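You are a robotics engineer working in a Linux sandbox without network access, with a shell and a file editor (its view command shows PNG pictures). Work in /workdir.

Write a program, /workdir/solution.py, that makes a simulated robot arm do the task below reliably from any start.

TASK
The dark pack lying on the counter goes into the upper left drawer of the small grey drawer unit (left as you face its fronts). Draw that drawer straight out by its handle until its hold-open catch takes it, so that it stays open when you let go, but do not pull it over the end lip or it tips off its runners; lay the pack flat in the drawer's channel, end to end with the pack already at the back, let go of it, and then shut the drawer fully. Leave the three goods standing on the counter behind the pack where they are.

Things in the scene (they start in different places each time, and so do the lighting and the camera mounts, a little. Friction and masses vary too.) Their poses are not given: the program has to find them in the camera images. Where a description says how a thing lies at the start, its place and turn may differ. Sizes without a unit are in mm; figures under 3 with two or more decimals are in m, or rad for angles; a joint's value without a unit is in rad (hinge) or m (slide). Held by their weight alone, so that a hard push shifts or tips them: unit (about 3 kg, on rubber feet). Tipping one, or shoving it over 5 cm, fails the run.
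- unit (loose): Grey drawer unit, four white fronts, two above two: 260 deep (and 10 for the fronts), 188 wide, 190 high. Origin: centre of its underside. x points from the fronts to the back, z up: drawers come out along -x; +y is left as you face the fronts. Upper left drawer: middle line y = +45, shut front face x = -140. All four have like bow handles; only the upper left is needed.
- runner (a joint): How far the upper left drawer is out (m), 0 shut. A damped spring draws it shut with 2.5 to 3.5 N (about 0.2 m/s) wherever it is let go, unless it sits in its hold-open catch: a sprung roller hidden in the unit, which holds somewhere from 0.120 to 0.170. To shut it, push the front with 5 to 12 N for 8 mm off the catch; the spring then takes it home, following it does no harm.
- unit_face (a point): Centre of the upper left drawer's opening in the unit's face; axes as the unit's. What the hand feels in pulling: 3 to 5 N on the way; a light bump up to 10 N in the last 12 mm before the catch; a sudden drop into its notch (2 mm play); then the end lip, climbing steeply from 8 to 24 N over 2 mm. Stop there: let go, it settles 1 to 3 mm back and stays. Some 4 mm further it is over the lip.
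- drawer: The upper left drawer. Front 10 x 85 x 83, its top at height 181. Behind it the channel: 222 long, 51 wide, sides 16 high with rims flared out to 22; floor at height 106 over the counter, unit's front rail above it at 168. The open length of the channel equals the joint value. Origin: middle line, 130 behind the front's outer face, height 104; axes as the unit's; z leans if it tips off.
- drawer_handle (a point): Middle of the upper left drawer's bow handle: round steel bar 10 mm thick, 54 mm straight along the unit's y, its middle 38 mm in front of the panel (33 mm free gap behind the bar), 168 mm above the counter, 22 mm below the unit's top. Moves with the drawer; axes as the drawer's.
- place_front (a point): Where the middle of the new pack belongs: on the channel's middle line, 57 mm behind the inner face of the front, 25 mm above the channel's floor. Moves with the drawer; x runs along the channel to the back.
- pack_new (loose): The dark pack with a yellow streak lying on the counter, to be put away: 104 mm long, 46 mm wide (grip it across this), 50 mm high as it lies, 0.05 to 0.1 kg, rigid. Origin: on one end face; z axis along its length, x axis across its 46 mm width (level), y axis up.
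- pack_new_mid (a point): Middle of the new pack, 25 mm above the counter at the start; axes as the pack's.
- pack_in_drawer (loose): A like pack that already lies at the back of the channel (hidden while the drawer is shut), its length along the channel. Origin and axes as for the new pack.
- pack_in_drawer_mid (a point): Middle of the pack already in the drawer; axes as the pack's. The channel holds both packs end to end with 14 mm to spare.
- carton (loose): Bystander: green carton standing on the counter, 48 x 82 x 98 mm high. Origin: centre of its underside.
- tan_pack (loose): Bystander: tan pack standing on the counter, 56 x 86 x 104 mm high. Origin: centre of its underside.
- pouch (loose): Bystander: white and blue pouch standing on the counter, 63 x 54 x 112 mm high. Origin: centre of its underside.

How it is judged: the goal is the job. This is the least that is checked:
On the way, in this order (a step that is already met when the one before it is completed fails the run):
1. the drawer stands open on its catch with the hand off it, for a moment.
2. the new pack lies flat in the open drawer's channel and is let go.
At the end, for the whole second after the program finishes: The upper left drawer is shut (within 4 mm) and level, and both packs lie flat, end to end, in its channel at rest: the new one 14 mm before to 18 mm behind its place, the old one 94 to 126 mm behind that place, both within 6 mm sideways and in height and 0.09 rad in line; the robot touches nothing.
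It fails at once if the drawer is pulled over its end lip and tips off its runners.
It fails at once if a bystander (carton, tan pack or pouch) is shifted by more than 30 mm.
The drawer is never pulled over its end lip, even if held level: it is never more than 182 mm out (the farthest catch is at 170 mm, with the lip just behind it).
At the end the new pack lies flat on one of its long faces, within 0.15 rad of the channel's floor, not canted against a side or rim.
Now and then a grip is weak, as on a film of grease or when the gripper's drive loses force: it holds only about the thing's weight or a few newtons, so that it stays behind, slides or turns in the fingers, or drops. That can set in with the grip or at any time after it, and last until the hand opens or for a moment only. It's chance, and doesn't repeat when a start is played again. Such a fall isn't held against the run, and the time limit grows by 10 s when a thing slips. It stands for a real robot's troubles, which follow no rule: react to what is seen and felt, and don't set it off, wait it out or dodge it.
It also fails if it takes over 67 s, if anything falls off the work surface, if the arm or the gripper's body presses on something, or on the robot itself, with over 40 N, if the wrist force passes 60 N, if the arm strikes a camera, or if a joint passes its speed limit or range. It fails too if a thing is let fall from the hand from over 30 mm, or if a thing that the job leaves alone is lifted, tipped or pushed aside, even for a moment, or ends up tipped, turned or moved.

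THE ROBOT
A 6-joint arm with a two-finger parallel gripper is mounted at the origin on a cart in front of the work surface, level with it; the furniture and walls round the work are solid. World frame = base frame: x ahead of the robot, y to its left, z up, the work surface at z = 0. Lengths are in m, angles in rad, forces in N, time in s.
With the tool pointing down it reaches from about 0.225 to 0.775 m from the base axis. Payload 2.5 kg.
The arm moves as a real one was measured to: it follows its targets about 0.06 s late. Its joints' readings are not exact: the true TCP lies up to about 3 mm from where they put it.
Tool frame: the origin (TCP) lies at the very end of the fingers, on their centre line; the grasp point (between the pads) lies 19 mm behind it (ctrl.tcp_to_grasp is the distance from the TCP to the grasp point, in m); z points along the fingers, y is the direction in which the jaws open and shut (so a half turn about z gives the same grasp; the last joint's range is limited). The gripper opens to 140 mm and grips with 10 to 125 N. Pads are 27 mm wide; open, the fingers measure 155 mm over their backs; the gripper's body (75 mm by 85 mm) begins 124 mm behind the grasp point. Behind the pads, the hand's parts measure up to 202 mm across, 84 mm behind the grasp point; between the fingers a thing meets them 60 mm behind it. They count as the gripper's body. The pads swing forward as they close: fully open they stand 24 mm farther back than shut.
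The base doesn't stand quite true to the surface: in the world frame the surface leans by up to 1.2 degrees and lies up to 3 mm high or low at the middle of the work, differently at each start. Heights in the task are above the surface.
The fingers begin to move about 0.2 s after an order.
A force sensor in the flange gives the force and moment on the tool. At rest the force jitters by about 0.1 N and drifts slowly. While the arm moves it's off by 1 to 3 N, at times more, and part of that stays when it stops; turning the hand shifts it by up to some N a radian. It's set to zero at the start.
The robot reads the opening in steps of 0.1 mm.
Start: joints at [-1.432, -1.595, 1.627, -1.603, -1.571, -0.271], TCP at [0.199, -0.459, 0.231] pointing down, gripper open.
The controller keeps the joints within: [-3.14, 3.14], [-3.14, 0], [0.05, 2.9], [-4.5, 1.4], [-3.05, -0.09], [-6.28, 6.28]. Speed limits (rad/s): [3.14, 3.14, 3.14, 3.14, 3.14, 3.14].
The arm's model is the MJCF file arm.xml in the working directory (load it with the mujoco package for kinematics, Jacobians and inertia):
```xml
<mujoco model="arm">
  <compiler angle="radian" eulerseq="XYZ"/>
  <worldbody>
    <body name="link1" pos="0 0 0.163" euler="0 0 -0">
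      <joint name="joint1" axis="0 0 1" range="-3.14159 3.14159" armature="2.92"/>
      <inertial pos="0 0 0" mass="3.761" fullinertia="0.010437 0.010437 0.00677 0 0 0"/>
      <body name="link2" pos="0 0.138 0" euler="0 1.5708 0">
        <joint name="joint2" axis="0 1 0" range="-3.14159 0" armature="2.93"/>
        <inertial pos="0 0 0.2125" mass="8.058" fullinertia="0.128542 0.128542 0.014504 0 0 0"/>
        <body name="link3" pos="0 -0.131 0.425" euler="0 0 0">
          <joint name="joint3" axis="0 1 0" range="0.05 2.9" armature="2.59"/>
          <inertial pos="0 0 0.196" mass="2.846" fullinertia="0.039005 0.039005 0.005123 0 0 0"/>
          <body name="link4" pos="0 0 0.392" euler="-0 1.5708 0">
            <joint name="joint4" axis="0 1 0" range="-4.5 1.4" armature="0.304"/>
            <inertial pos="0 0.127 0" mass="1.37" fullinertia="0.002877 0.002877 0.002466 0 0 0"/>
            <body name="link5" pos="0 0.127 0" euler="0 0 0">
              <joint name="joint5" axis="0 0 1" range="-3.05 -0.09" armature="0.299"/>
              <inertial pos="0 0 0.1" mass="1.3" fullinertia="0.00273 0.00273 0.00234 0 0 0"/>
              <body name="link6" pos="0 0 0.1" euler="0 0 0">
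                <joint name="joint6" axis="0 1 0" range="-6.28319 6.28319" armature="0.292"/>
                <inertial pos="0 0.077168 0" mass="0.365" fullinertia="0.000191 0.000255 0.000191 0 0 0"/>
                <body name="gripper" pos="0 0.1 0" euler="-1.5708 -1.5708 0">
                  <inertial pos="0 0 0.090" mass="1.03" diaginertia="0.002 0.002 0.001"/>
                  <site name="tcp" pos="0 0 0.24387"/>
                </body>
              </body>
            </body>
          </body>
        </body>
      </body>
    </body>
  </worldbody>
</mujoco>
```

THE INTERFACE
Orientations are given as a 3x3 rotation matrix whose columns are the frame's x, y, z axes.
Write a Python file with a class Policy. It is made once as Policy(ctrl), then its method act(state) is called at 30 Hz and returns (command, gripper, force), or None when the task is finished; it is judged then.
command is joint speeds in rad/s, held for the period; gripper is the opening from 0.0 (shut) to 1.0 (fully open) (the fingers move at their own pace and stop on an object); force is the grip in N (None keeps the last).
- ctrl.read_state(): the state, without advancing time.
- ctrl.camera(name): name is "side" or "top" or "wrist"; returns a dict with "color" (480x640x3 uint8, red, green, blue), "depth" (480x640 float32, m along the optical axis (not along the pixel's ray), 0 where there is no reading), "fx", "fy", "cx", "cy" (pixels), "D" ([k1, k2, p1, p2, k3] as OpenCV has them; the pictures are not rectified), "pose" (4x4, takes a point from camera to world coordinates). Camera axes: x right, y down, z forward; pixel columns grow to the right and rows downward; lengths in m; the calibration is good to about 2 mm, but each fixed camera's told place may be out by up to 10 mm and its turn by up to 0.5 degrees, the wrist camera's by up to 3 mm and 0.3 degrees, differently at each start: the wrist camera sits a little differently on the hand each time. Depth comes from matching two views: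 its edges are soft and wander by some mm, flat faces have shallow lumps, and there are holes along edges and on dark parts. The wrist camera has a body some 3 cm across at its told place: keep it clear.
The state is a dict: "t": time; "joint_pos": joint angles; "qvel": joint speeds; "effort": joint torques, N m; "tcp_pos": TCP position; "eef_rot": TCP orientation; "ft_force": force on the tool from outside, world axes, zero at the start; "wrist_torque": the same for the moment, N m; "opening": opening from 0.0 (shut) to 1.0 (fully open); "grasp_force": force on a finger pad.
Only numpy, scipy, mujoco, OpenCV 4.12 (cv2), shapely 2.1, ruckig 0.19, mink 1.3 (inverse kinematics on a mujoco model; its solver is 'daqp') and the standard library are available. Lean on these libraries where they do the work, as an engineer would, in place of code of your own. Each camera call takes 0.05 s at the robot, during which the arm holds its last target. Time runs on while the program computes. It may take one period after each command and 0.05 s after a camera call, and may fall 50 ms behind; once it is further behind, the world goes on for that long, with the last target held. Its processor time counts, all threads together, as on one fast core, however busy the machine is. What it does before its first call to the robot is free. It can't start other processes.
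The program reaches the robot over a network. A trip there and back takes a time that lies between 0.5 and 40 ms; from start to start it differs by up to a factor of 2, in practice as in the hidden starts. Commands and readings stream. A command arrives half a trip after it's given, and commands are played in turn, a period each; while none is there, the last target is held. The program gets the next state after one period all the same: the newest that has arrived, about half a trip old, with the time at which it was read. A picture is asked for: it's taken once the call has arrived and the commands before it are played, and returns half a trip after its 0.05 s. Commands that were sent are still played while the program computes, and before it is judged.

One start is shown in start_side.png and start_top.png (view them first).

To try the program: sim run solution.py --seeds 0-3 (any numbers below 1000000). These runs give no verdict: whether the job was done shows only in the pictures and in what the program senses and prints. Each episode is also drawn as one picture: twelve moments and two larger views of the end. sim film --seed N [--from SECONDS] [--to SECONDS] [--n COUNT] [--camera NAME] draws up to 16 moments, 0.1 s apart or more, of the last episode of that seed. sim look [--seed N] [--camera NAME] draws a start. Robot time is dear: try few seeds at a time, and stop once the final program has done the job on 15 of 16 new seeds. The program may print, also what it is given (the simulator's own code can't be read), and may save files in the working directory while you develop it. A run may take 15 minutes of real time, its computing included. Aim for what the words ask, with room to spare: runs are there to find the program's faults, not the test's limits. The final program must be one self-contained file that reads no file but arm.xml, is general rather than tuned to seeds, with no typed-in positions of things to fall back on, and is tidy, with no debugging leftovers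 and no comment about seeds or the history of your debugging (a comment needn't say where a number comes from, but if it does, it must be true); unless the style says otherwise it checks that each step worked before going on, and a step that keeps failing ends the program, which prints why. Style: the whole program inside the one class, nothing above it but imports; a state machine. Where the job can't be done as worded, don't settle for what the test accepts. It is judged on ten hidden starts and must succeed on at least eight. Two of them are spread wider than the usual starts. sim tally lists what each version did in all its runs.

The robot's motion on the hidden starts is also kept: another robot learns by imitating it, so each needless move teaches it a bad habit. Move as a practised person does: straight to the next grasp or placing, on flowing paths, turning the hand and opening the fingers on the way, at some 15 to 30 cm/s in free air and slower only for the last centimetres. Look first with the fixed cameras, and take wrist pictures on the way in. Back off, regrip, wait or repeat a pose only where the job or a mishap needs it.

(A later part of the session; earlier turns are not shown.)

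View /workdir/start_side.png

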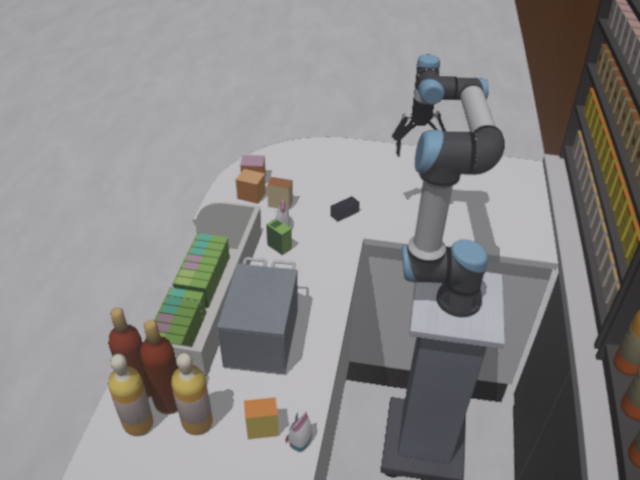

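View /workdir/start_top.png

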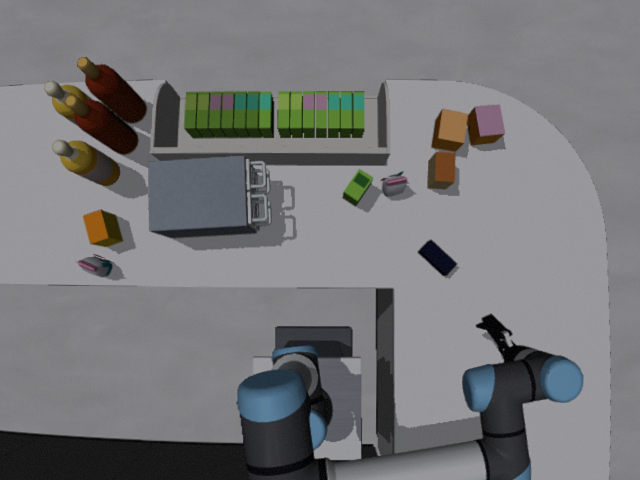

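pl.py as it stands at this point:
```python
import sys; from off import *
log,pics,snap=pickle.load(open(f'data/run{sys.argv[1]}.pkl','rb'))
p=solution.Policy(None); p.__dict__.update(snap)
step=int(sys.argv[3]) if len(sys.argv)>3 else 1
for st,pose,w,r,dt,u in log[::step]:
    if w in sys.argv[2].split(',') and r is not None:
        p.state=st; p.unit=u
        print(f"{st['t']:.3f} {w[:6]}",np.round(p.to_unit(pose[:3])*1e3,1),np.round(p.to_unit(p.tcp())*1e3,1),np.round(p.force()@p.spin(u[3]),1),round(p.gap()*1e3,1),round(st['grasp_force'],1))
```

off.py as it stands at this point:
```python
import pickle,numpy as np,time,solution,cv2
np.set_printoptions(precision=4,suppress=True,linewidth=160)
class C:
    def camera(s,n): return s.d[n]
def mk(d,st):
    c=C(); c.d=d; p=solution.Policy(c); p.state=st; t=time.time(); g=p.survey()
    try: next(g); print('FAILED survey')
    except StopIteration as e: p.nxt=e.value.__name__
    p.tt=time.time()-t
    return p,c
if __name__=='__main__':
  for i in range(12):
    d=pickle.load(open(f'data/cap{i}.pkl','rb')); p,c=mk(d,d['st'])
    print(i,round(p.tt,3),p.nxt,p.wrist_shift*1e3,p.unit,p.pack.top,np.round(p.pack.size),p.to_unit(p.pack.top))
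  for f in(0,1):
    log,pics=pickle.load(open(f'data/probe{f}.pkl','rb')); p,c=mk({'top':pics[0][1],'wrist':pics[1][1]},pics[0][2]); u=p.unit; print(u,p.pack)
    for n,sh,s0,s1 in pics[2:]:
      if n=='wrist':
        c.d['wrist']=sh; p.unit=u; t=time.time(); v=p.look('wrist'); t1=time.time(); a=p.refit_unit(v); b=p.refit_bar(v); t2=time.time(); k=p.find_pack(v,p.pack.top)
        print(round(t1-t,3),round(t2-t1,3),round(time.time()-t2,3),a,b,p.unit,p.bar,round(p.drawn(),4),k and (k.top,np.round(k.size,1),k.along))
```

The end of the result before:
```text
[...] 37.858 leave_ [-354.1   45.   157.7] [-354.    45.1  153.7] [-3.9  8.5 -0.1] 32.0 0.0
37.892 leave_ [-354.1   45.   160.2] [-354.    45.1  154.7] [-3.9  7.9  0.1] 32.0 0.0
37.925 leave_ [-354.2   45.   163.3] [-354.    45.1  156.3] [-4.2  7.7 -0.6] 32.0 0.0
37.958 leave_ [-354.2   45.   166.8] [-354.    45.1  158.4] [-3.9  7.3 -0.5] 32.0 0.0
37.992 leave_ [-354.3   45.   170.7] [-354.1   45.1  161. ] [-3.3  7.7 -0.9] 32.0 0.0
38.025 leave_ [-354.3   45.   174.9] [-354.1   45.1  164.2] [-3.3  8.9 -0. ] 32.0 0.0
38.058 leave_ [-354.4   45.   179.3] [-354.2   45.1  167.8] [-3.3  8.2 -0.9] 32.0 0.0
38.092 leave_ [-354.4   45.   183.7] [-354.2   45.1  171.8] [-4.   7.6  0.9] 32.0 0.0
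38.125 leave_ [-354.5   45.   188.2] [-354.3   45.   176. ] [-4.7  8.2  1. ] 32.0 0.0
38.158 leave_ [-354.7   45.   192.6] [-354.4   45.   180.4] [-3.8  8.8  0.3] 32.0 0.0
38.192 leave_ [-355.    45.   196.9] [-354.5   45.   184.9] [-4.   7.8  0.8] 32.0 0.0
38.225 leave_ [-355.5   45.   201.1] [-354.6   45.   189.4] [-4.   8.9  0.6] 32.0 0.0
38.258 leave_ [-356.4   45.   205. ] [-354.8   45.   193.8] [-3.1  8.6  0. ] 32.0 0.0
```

```bash
cd /workdir; python pl.py 0 pull_drawer,leave_handle 2| awk '$1>9 && $1<13.2'; python pl.py 1 pull_drawer,leave_handle 3| awk '$1>5.5 && $1<13.7'; cat > w.py <<'E'
import sys; from off import *
log,pics,snap=pickle.load(open(f'data/run{sys.argv[1]}.pkl','rb'))
print([(i,p[0],p[3],round(p[2]['t'],1)) for i,p in enumerate(pics)])
A=[];B=[]
for i in map(int,sys.argv[2:]):
    n,sh,st,w,sn=pics[i]; c=C(); c.d={n:sh}; p=solution.Policy(c); p.__dict__.update(sn); p.state=st; v=p.look(n)
    A.append(sh['color'][...,::-1]); B.append(cv2.applyColorMap((np.clip(v.points[...,2]/.27+.05,0,1)*255).astype(np.uint8),cv2.COLORMAP_TURBO))
cv2.imwrite('pics/a.png',np.vstack([np.hstack(A),np.hstack(B)]))
E
python w.py 0 3 4 5
```

View /workdir/pics/a.png

```text
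9.017 pull_d [-323.3   45.3  153. ] [-321.6   45.6  152.8] [ 1.5 10.4  1.1] 7.8 31.1
9.083 pull_d [-323.9   45.3  153. ] [-322.3   45.6  152.8] [ 1.2 10.9  1.1] 7.8 31.1
9.150 pull_d [-324.6   45.3  153. ] [-323.    45.6  152.8] [ 1.5 10.2  0.9] 7.8 31.1
9.217 pull_d [-325.3   45.3  153. ] [-323.6   45.6  152.8] [ 1.1 10.4  0.9] 7.8 31.1
9.283 pull_d [-325.9   45.3  153. ] [-324.3   45.6  152.8] [ 1.6 10.2  1.2] 7.8 31.1
9.350 pull_d [-326.6   45.3  153. ] [-325.    45.6  152.8] [1.7 9.8 0.8] 7.8 31.1
9.417 pull_d [-327.3   45.3  153. ] [-325.6   45.6  152.8] [ 1.6 10.2  0.7] 7.8 31.1
9.483 pull_d [-328.    45.3  153. ] [-326.3   45.6  152.8] [ 1.5 10.   0.8] 7.8 31.1
9.550 pull_d [-328.6   45.3  153. ] [-327.    45.6  152.8] [ 1.6 10.1  0.6] 7.8 31.1
9.617 pull_d [-329.3   45.3  153. ] [-327.6   45.6  152.8] [1.5 9.9 0.8] 7.8 31.1
9.683 pull_d [-330.    45.3  153. ] [-328.3   45.6  152.8] [ 1.2 10.   0.8] 7.8 31.1
9.750 pull_d [-330.6   45.3  153. ] [-329.    45.6  152.8] [ 1.  10.4  0.7] 7.8 31.1
9.817 pull_d [-331.3   45.3  153. ] [-329.6   45.6  152.8] [ 1.5 10.   0.6] 7.8 31.1
9.883 pull_d [-332.    45.3  153. ] [-330.3   45.6  152.8] [ 1.2 10.2  0.6] 7.8 31.1
9.950 pull_d [-332.6   45.3  153. ] [-331.    45.6  152.8] [ 1.6 10.2  0.9] 7.8 31.1
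10.017 pull_d [-333.3   45.3  153. ] [-331.6   45.6  152.8] [ 1.9 10.9  0.3] 7.8 31.0
10.083 pull_d [-334.    45.3  153. ] [-332.2   45.7  152.7] [ 2.9 10.4 -0.1] 7.8 31.0
10.150 pull_d [-334.6   45.4  153. ] [-332.8   45.7  152.7] [ 3.4 10.3 -0.5] 7.8 30.9
10.217 pull_d [-335.3   45.4  153. ] [-333.4   45.7  152.7] [ 3.3 10.7 -0.8] 7.8 30.9
10.283 pull_d [-336.    45.4  153. ] [-334.    45.8  152.6] [ 3.7 10.  -1.1] 7.8 30.8
10.350 pull_d [-336.6   45.4  153. ] [-334.7   45.8  152.6] [ 3.3 10.2 -1.1] 7.8 30.8
10.417 pull_d [-337.3   45.4  153. ] [-335.3   45.8  152.6] [ 3.8 10.4 -0.7] 7.8 30.8
10.483 pull_d [-338.    45.4  153. ] [-336.    45.8  152.6] [ 4.1  9.9 -1.1] 7.8 30.8
10.550 pull_d [-338.6   45.4  153. ] [-336.7   45.8  152.6] [ 3.4 10.2 -0.5] 7.8 30.9
10.617 pull_d [-339.3   45.4  153. ] [-337.5   45.7  152.7] [ 1.4 10.5  0.8] 7.8 31.0
10.683 pull_d [-340.    45.4  153. ] [-338.4   45.7  152.8] [-0.2 10.4  2.3] 7.8 31.1
10.750 pull_d [-340.6   45.4  153. ] [-339.4   45.7  153. ] [-2.7 11.6  3.6] 7.8 31.2
10.817 pull_d [-341.3   45.4  153. ] [-340.1   45.6  153. ] [-0.9 10.9  2.1] 7.8 31.2
10.883 pull_d [-342.    45.4  153. ] [-340.6   45.7  152.9] [ 0.9 10.4  1.5] 7.8 31.1
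10.950 pull_d [-342.6   45.4  153. ] [-341.    45.7  152.8] [1.6 9.8 0.2] 7.8 31.0
11.017 pull_d [-343.3   45.4  153. ] [-341.7   45.7  152.8] [1.5 9.7 0.2] 7.8 31.0
11.083 pull_d [-344.    45.4  153. ] [-342.3   45.7  152.8] [ 1.2  9.9 -0.2] 7.8 31.0
11.150 pull_d [-344.6   45.4  153. ] [-343.    45.7  152.8] [ 1.4 10.3 -0.2] 7.8 31.0
11.217 pull_d [-345.3   45.4  153. ] [-343.6   45.7  152.8] [ 3.1 10.5 -1.8] 7.8 30.9
11.283 pull_d [-346.    45.4  153. ] [-344.    45.8  152.6] [ 4.4 10.  -2.3] 7.8 30.8
11.350 pull_d [-346.6   45.4  153. ] [-344.4   45.8  152.5] [ 6.   9.5 -3.3] 7.8 30.7
11.417 pull_d [-347.3   45.4  153. ] [-344.9   45.8  152.4] [ 6.9  8.5 -4.3] 7.8 30.7
11.483 pull_d [-348.    45.4  152.9] [-345.3   45.7  152.3] [ 8.7  7.7 -5.4] 7.8 30.7
11.550 pull_d [-348.6   45.4  152.9] [-345.8   45.7  152.2] [ 9.8  6.7 -5.4] 7.8 30.7
11.617 pull_d [-349.3   45.4  152.8] [-346.4   45.6  152.2] [ 9.8  6.6 -5.7] 7.8 30.7
11.683 pull_d [-350.    45.4  152.8] [-347.1   45.6  152.1] [ 9.1  5.9 -4.6] 7.8 30.7
11.750 pull_d [-350.6   45.4  152.8] [-347.8   45.6  152.1] [ 8.6  5.7 -5. ] 7.8 30.7
11.817 pull_d [-351.3   45.4  152.7] [-348.5   45.6  152.1] [ 9.   5.9 -5.5] 7.8 30.7
11.883 pull_d [-352.    45.4  152.7] [-349.1   45.6  152. ] [ 8.9  6.1 -5.4] 7.8 30.8
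11.950 pull_d [-352.6   45.4  152.6] [-349.8   45.6  152. ] [ 9.2  5.4 -5.6] 7.8 30.8
12.017 pull_d [-353.3   45.4  152.6] [-350.5   45.6  151.9] [ 8.9  5.9 -5.7] 7.8 30.8
12.083 pull_d [-354.    45.4  152.5] [-351.1   45.6  151.9] [ 9.1  6.  -5.1] 7.8 30.8
12.150 leave_ [-354.3   45.4  152.5] [-351.8   45.6  151.8] [ 9.2  5.8 -5.2] 7.8 30.8
12.217 leave_ [-354.3   45.4  152.5] [-352.3   45.6  151.8] [ 8.7  6.5 -5.1] 7.8 30.9
12.283 leave_ [-354.3   45.4  152.5] [-352.4   45.6  151.8] [ 9.   6.2 -5.2] 7.8 30.9
12.350 leave_ [-354.3   45.4  152.5] [-352.4   45.6  151.8] [ 9.1  6.1 -5.2] 7.8 30.9
12.417 leave_ [-354.3   45.4  152.5] [-353.8   45.4  152.2] [-3.9  8.5  0.5] 21.9 0.4
12.483 leave_ [-354.3   45.4  152.6] [-354.2   45.4  152.5] [-3.6  7.4  0.2] 31.8 0.0
12.550 leave_ [-354.3   45.4  153.4] [-354.3   45.4  152.6] [-3.5  7.4  0. ] 32.0 0.0
12.617 leave_ [-354.3   45.4  155.8] [-354.3   45.4  153.1] [-3.5  7.5 -0.1] 32.0 0.0
12.683 leave_ [-354.4   45.4  160.3] [-354.3   45.5  154.8] [-4.1  7.7 -0.9] 32.0 0.0
12.750 leave_ [-354.5   45.3  166.8] [-354.3   45.5  158.5] [-4.1  8.4 -0. ] 32.0 0.0
12.817 leave_ [-354.6   45.3  174.9] [-354.4   45.5  164.3] [-4.3  8.  -1. ] 32.0 0.0
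12.883 leave_ [-354.7   45.2  183.7] [-354.5   45.4  171.8] [-3.5  8.3 -0.1] 32.0 0.0
12.950 leave_ [-354.9   45.1  192.6] [-354.6   45.3  180.5] [-4.6  7.6  0.3] 32.0 0.0
13.017 leave_ [-355.7   45.1  201.1] [-354.8   45.2  189.4] [-4.7  6.8 -0.5] 32.0 0.0
5.600 pull_d [-284.5   45.2  153.1] [-282.7   45.5  153. ] [12.8  0.3  2. ] 7.8 31.1
5.700 pull_d [-285.5   45.2  153.1] [-283.9   45.5  153. ] [12.5  0.2  2. ] 7.8 31.1
5.800 pull_d [-286.5   45.3  153.1] [-284.8   45.5  153. ] [12.4 -0.1  2.2] 7.8 31.1
5.900 pull_d [-287.5   45.3  153.1] [-285.8   45.5  153. ] [12.8  0.1  2.1] 7.8 31.1
6.000 pull_d [-288.5   45.3  153.1] [-286.8   45.5  153. ] [12.3  0.8  2.3] 7.8 31.1
6.100 pull_d [-289.5   45.3  153.1] [-287.8   45.6  153. ] [12.8 -0.1  2.3] 7.8 31.1
6.200 pull_d [-290.5   45.4  153.1] [-288.8   45.6  153. ] [13.   0.   2.2] 7.8 31.1
6.300 pull_d [-291.5   45.4  153.1] [-289.8   45.6  153. ] [12.6 -0.2  1.7] 7.8 31.1
6.400 pull_d [-292.5   45.4  153.1] [-290.8   45.6  153. ] [12.7 -0.1  2.2] 7.8 31.1
6.500 pull_d [-293.5   45.4  153.1] [-291.8   45.6  153. ] [12.2 -0.6  1.8] 7.8 31.1
6.600 pull_d [-294.5   45.4  153.1] [-292.8   45.6  153. ] [12.7 -0.9  1.6] 7.8 31.1
6.700 pull_d [-295.5   45.5  153.1] [-293.8   45.7  153. ] [12.1 -0.2  2. ] 7.8 31.1
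6.800 pull_d [-296.5   45.5  153.1] [-294.8   45.7  153. ] [12.7 -0.6  1.2] 7.8 31.1
6.900 pull_d [-297.5   45.5  153.1] [-295.8   45.7  153. ] [12.5 -0.6  1.5] 7.8 31.1
7.000 pull_d [-298.5   45.5  153.1] [-296.8   45.7  153. ] [12.5 -0.9  1.8] 7.8 31.1
7.100 pull_d [-299.5   45.5  153.1] [-297.8   45.7  153. ] [12.3 -0.5  1.6] 7.8 31.1
7.200 pull_d [-300.5   45.5  153.1] [-298.8   45.7  153. ] [12.2 -0.2  1.5] 7.8 31.1
7.300 pull_d [-301.5   45.5  153.1] [-299.8   45.7  153. ] [12.  -0.3  1.2] 7.8 31.1
7.400 pull_d [-302.4   45.5  153.1] [-300.8   45.7  152.9] [12.1 -0.7  1.7] 7.8 31.1
7.500 pull_d [-303.4   45.6  153.1] [-301.8   45.8  153. ] [12.6 -0.4  2. ] 7.8 31.1
7.600 pull_d [-304.4   45.6  153.1] [-302.8   45.8  153. ] [12.5 -0.7  1.5] 7.8 31.1
7.700 pull_d [-305.4   45.6  153.1] [-303.8   45.8  153. ] [12.  -0.9  1.5] 7.8 31.1
7.800 pull_d [-306.4   45.6  153.1] [-304.8   45.8  153. ] [12.3 -0.6  2.3] 7.8 31.1
7.900 pull_d [-307.4   45.6  153.1] [-305.8   45.8  152.9] [12.4 -0.8  1.3] 7.8 31.0
8.000 pull_d [-308.4   45.6  153.1] [-306.7   45.9  152.9] [13.1 -0.8  1.3] 7.8 31.0
8.100 pull_d [-309.4   45.6  153.1] [-307.6   45.9  152.8] [13.6 -1.   0.7] 7.8 30.9
8.200 pull_d [-310.4   45.6  153.1] [-308.5   45.9  152.8] [14.6 -1.7 -0.4] 7.8 30.9
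8.300 pull_d [-311.4   45.6  153.1] [-309.4   45.8  152.7] [14.5 -1.2 -0. ] 7.8 30.9
8.400 pull_d [-312.4   45.6  153.1] [-310.4   45.8  152.7] [14.4 -1.7 -0.3] 7.8 30.9
8.500 pull_d [-313.4   45.6  153.1] [-311.4   45.8  152.7] [14.4 -1.8 -0.4] 7.8 30.9
8.600 pull_d [-314.4   45.6  153.1] [-312.6   45.8  152.8] [12.7 -1.   1. ] 7.8 31.0
8.700 pull_d [-315.4   45.7  153.1] [-314.2   45.8  153.1] [ 8.7 -0.6  3.7] 7.8 31.2
8.800 pull_d [-316.4   45.7  153.1] [-315.2   45.7  153.2] [10.9 -1.3  1.9] 7.8 31.2
8.900 pull_d [-317.4   45.7  153.1] [-315.9   45.7  153.1] [12.3 -1.7  1.2] 7.8 31.1
9.000 pull_d [-318.4   45.7  153.1] [-316.8   45.7  153. ] [12.2 -1.8  1. ] 7.8 31.1
9.100 pull_d [-319.4   45.7  153.1] [-317.8   45.8  153. ] [12.1 -1.7  0.8] 7.8 31.1
9.200 pull_d [-320.4   45.7  153.1] [-318.6   45.8  152.9] [13.9 -2.1 -0.2] 7.8 30.9
9.300 pull_d [-321.4   45.7  153.1] [-319.2   45.8  152.7] [16.2 -2.5 -1.8] 7.8 30.8
9.400 pull_d [-322.4   45.7  153.1] [-319.9   45.8  152.5] [17.5 -3.3 -3.5] 7.8 30.7
9.500 pull_d [-323.4   45.7  153. ] [-320.7   45.7  152.4] [18.3 -4.5 -4. ] 7.8 30.7
9.600 pull_d [-324.4   45.7  153. ] [-321.7   45.6  152.4] [18.6 -4.9 -3.6] 7.8 30.8
9.700 pull_d [-325.4   45.7  153. ] [-322.8   45.6  152.4] [17.7 -4.8 -3. ] 7.8 30.8
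9.800 pull_d [-326.4   45.7  152.9] [-323.8   45.6  152.4] [17.6 -4.1 -2.8] 7.8 30.9
9.900 pull_d [-327.4   45.7  152.9] [-324.7   45.6  152.3] [17.6 -4.2 -3.5] 7.8 30.9
10.000 pull_d [-328.4   45.7  152.9] [-325.7   45.6  152.3] [17.7 -4.5 -3.8] 7.8 30.9
10.100 pull_d [-329.4   45.7  152.8] [-326.7   45.6  152.3] [17.7 -4.6 -3.6] 7.8 30.9
10.200 pull_d [-330.4   45.7  152.8] [-327.7   45.6  152.2] [17.5 -4.9 -3. ] 7.8 31.0
10.300 pull_d [-331.4   45.7  152.8] [-328.7   45.6  152.2] [17.4 -4.7 -3.5] 7.8 31.0
10.400 pull_d [-332.4   45.7  152.7] [-329.7   45.6  152.2] [17.8 -4.7 -3.4] 7.8 31.0
10.500 pull_d [-333.4   45.7  152.7] [-330.7   45.6  152.1] [17.8 -4.6 -3.2] 7.8 31.1
10.600 pull_d [-334.4   45.7  152.7] [-331.7   45.6  152.1] [17.6 -4.9 -3.6] 7.8 31.1
10.700 pull_d [-335.4   45.7  152.6] [-332.7   45.7  152.1] [17.7 -4.3 -3.2] 7.8 31.1
10.800 pull_d [-336.4   45.7  152.6] [-333.7   45.7  152. ] [17.8 -4.1 -3.4] 7.8 31.1
10.900 pull_d [-337.4   45.7  152.6] [-334.7   45.6  152. ] [17.8 -4.6 -3.1] 7.8 31.2
11.000 pull_d [-338.4   45.7  152.5] [-335.7   45.7  151.9] [17.4 -4.2 -3.5] 7.8 31.2
11.100 pull_d [-339.4   45.7  152.5] [-336.7   45.7  151.9] [17.8 -4.2 -3.3] 7.8 31.2
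11.200 pull_d [-340.4   45.7  152.5] [-337.7   45.7  151.9] [17.7 -4.2 -3.3] 7.8 31.3
11.300 pull_d [-341.4   45.7  152.4] [-338.7   45.7  151.8] [17.7 -3.9 -3.7] 7.8 31.3
11.400 pull_d [-342.4   45.7  152.4] [-339.7   45.7  151.8] [17.6 -4.4 -3.4] 7.8 31.3
11.500 pull_d [-343.4   45.7  152.4] [-340.7   45.7  151.8] [17.5 -4.1 -3.5] 7.8 31.3
11.600 pull_d [-344.4   45.7  152.3] [-341.7   45.7  151.7] [18.  -3.9 -3.4] 7.8 31.4
11.700 pull_d [-345.4   45.7  152.3] [-342.7   45.7  151.7] [17.4 -3.7 -3.7] 7.8 31.4
11.800 pull_d [-346.4   45.7  152.3] [-343.7   45.7  151.6] [17.6 -3.8 -3.6] 7.8 31.4
11.900 pull_d [-347.4   45.7  152.2] [-344.7   45.7  151.6] [17.9 -3.9 -3.2] 7.8 31.4
12.000 pull_d [-348.4   45.7  152.2] [-345.7   45.7  151.6] [16.9 -4.3 -3.8] 7.8 31.5
12.100 pull_d [-349.4   45.7  152.2] [-346.7   45.7  151.6] [17.8 -4.2 -3.8] 7.8 31.5
12.200 pull_d [-350.4   45.7  152.1] [-347.7   45.7  151.5] [18.  -4.  -3.6] 7.8 31.5
12.300 pull_d [-351.4   45.7  152.1] [-348.7   45.7  151.5] [18.1 -4.  -2.9] 7.8 31.5
12.400 pull_d [-352.4   45.7  152.1] [-349.7   45.7  151.4] [17.3 -3.8 -3. ] 7.8 31.5
12.500 pull_d [-353.4   45.7  152. ] [-350.7   45.7  151.4] [18.1 -3.7 -2.9] 7.8 31.6
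12.600 leave_ [-354.1   45.7  152. ] [-351.7   45.7  151.4] [18.  -3.7 -2.8] 7.8 31.6
12.700 leave_ [-354.1   45.7  152. ] [-352.3   45.7  151.4] [17.7 -3.6 -2.7] 7.8 31.6
12.800 leave_ [-354.1   45.7  152. ] [-352.3   45.7  151.4] [17.9 -3.8 -2.6] 7.8 31.6
12.900 leave_ [-354.1   45.7  152.1] [-353.8   45.6  152. ] [ 7.2 -4.   0.2] 29.9 0.0
13.000 leave_ [-354.1   45.6  152.9] [-354.1   45.7  152.1] [ 6.8 -3.5 -0.1] 32.0 0.0
13.100 leave_ [-354.2   45.6  157. ] [-354.1   45.7  153.2] [ 7.3 -3.3 -0.5] 32.0 0.0
13.200 leave_ [-354.3   45.5  165.5] [-354.1   45.7  157.6] [ 7.  -3.  -0.2] 32.0 0.0
13.300 leave_ [-354.4   45.4  177.2] [-354.2   45.6  166.4] [ 7.8 -3.8 -0.3] 32.0 0.0
13.400 leave_ [-354.6   45.3  189.8] [-354.4   45.4  178.3] [ 6.5 -3.2 -0.4] 32.0 0.0
13.500 leave_ [-355.5   45.1  201.9] [-354.6   45.2  190.9] [ 7.3 -2.8 -0. ] 32.0 0.0
[(0, 'wrist', 'survey', 0.0), (1, 'top', 'survey', 0.0), (2, 'wrist', 'grip_handle', 2.2), (3, 'wrist', 'leave_handle', 13.1), (4, 'wrist', 'grip_handle', 14.0), (5, 'wrist', 'leave_handle', 19.4), (6, 'wrist', 'grip_handle', 20.3), (7, 'wrist', 'leave_handle', 25.7), (8, 'wrist', 'grip_handle', 26.6), (9, 'wrist', 'leave_handle', 32.0), (10, 'wrist', 'grip_handle', 32.9), (11, 'wrist', 'leave_handle', 38.3)]
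```

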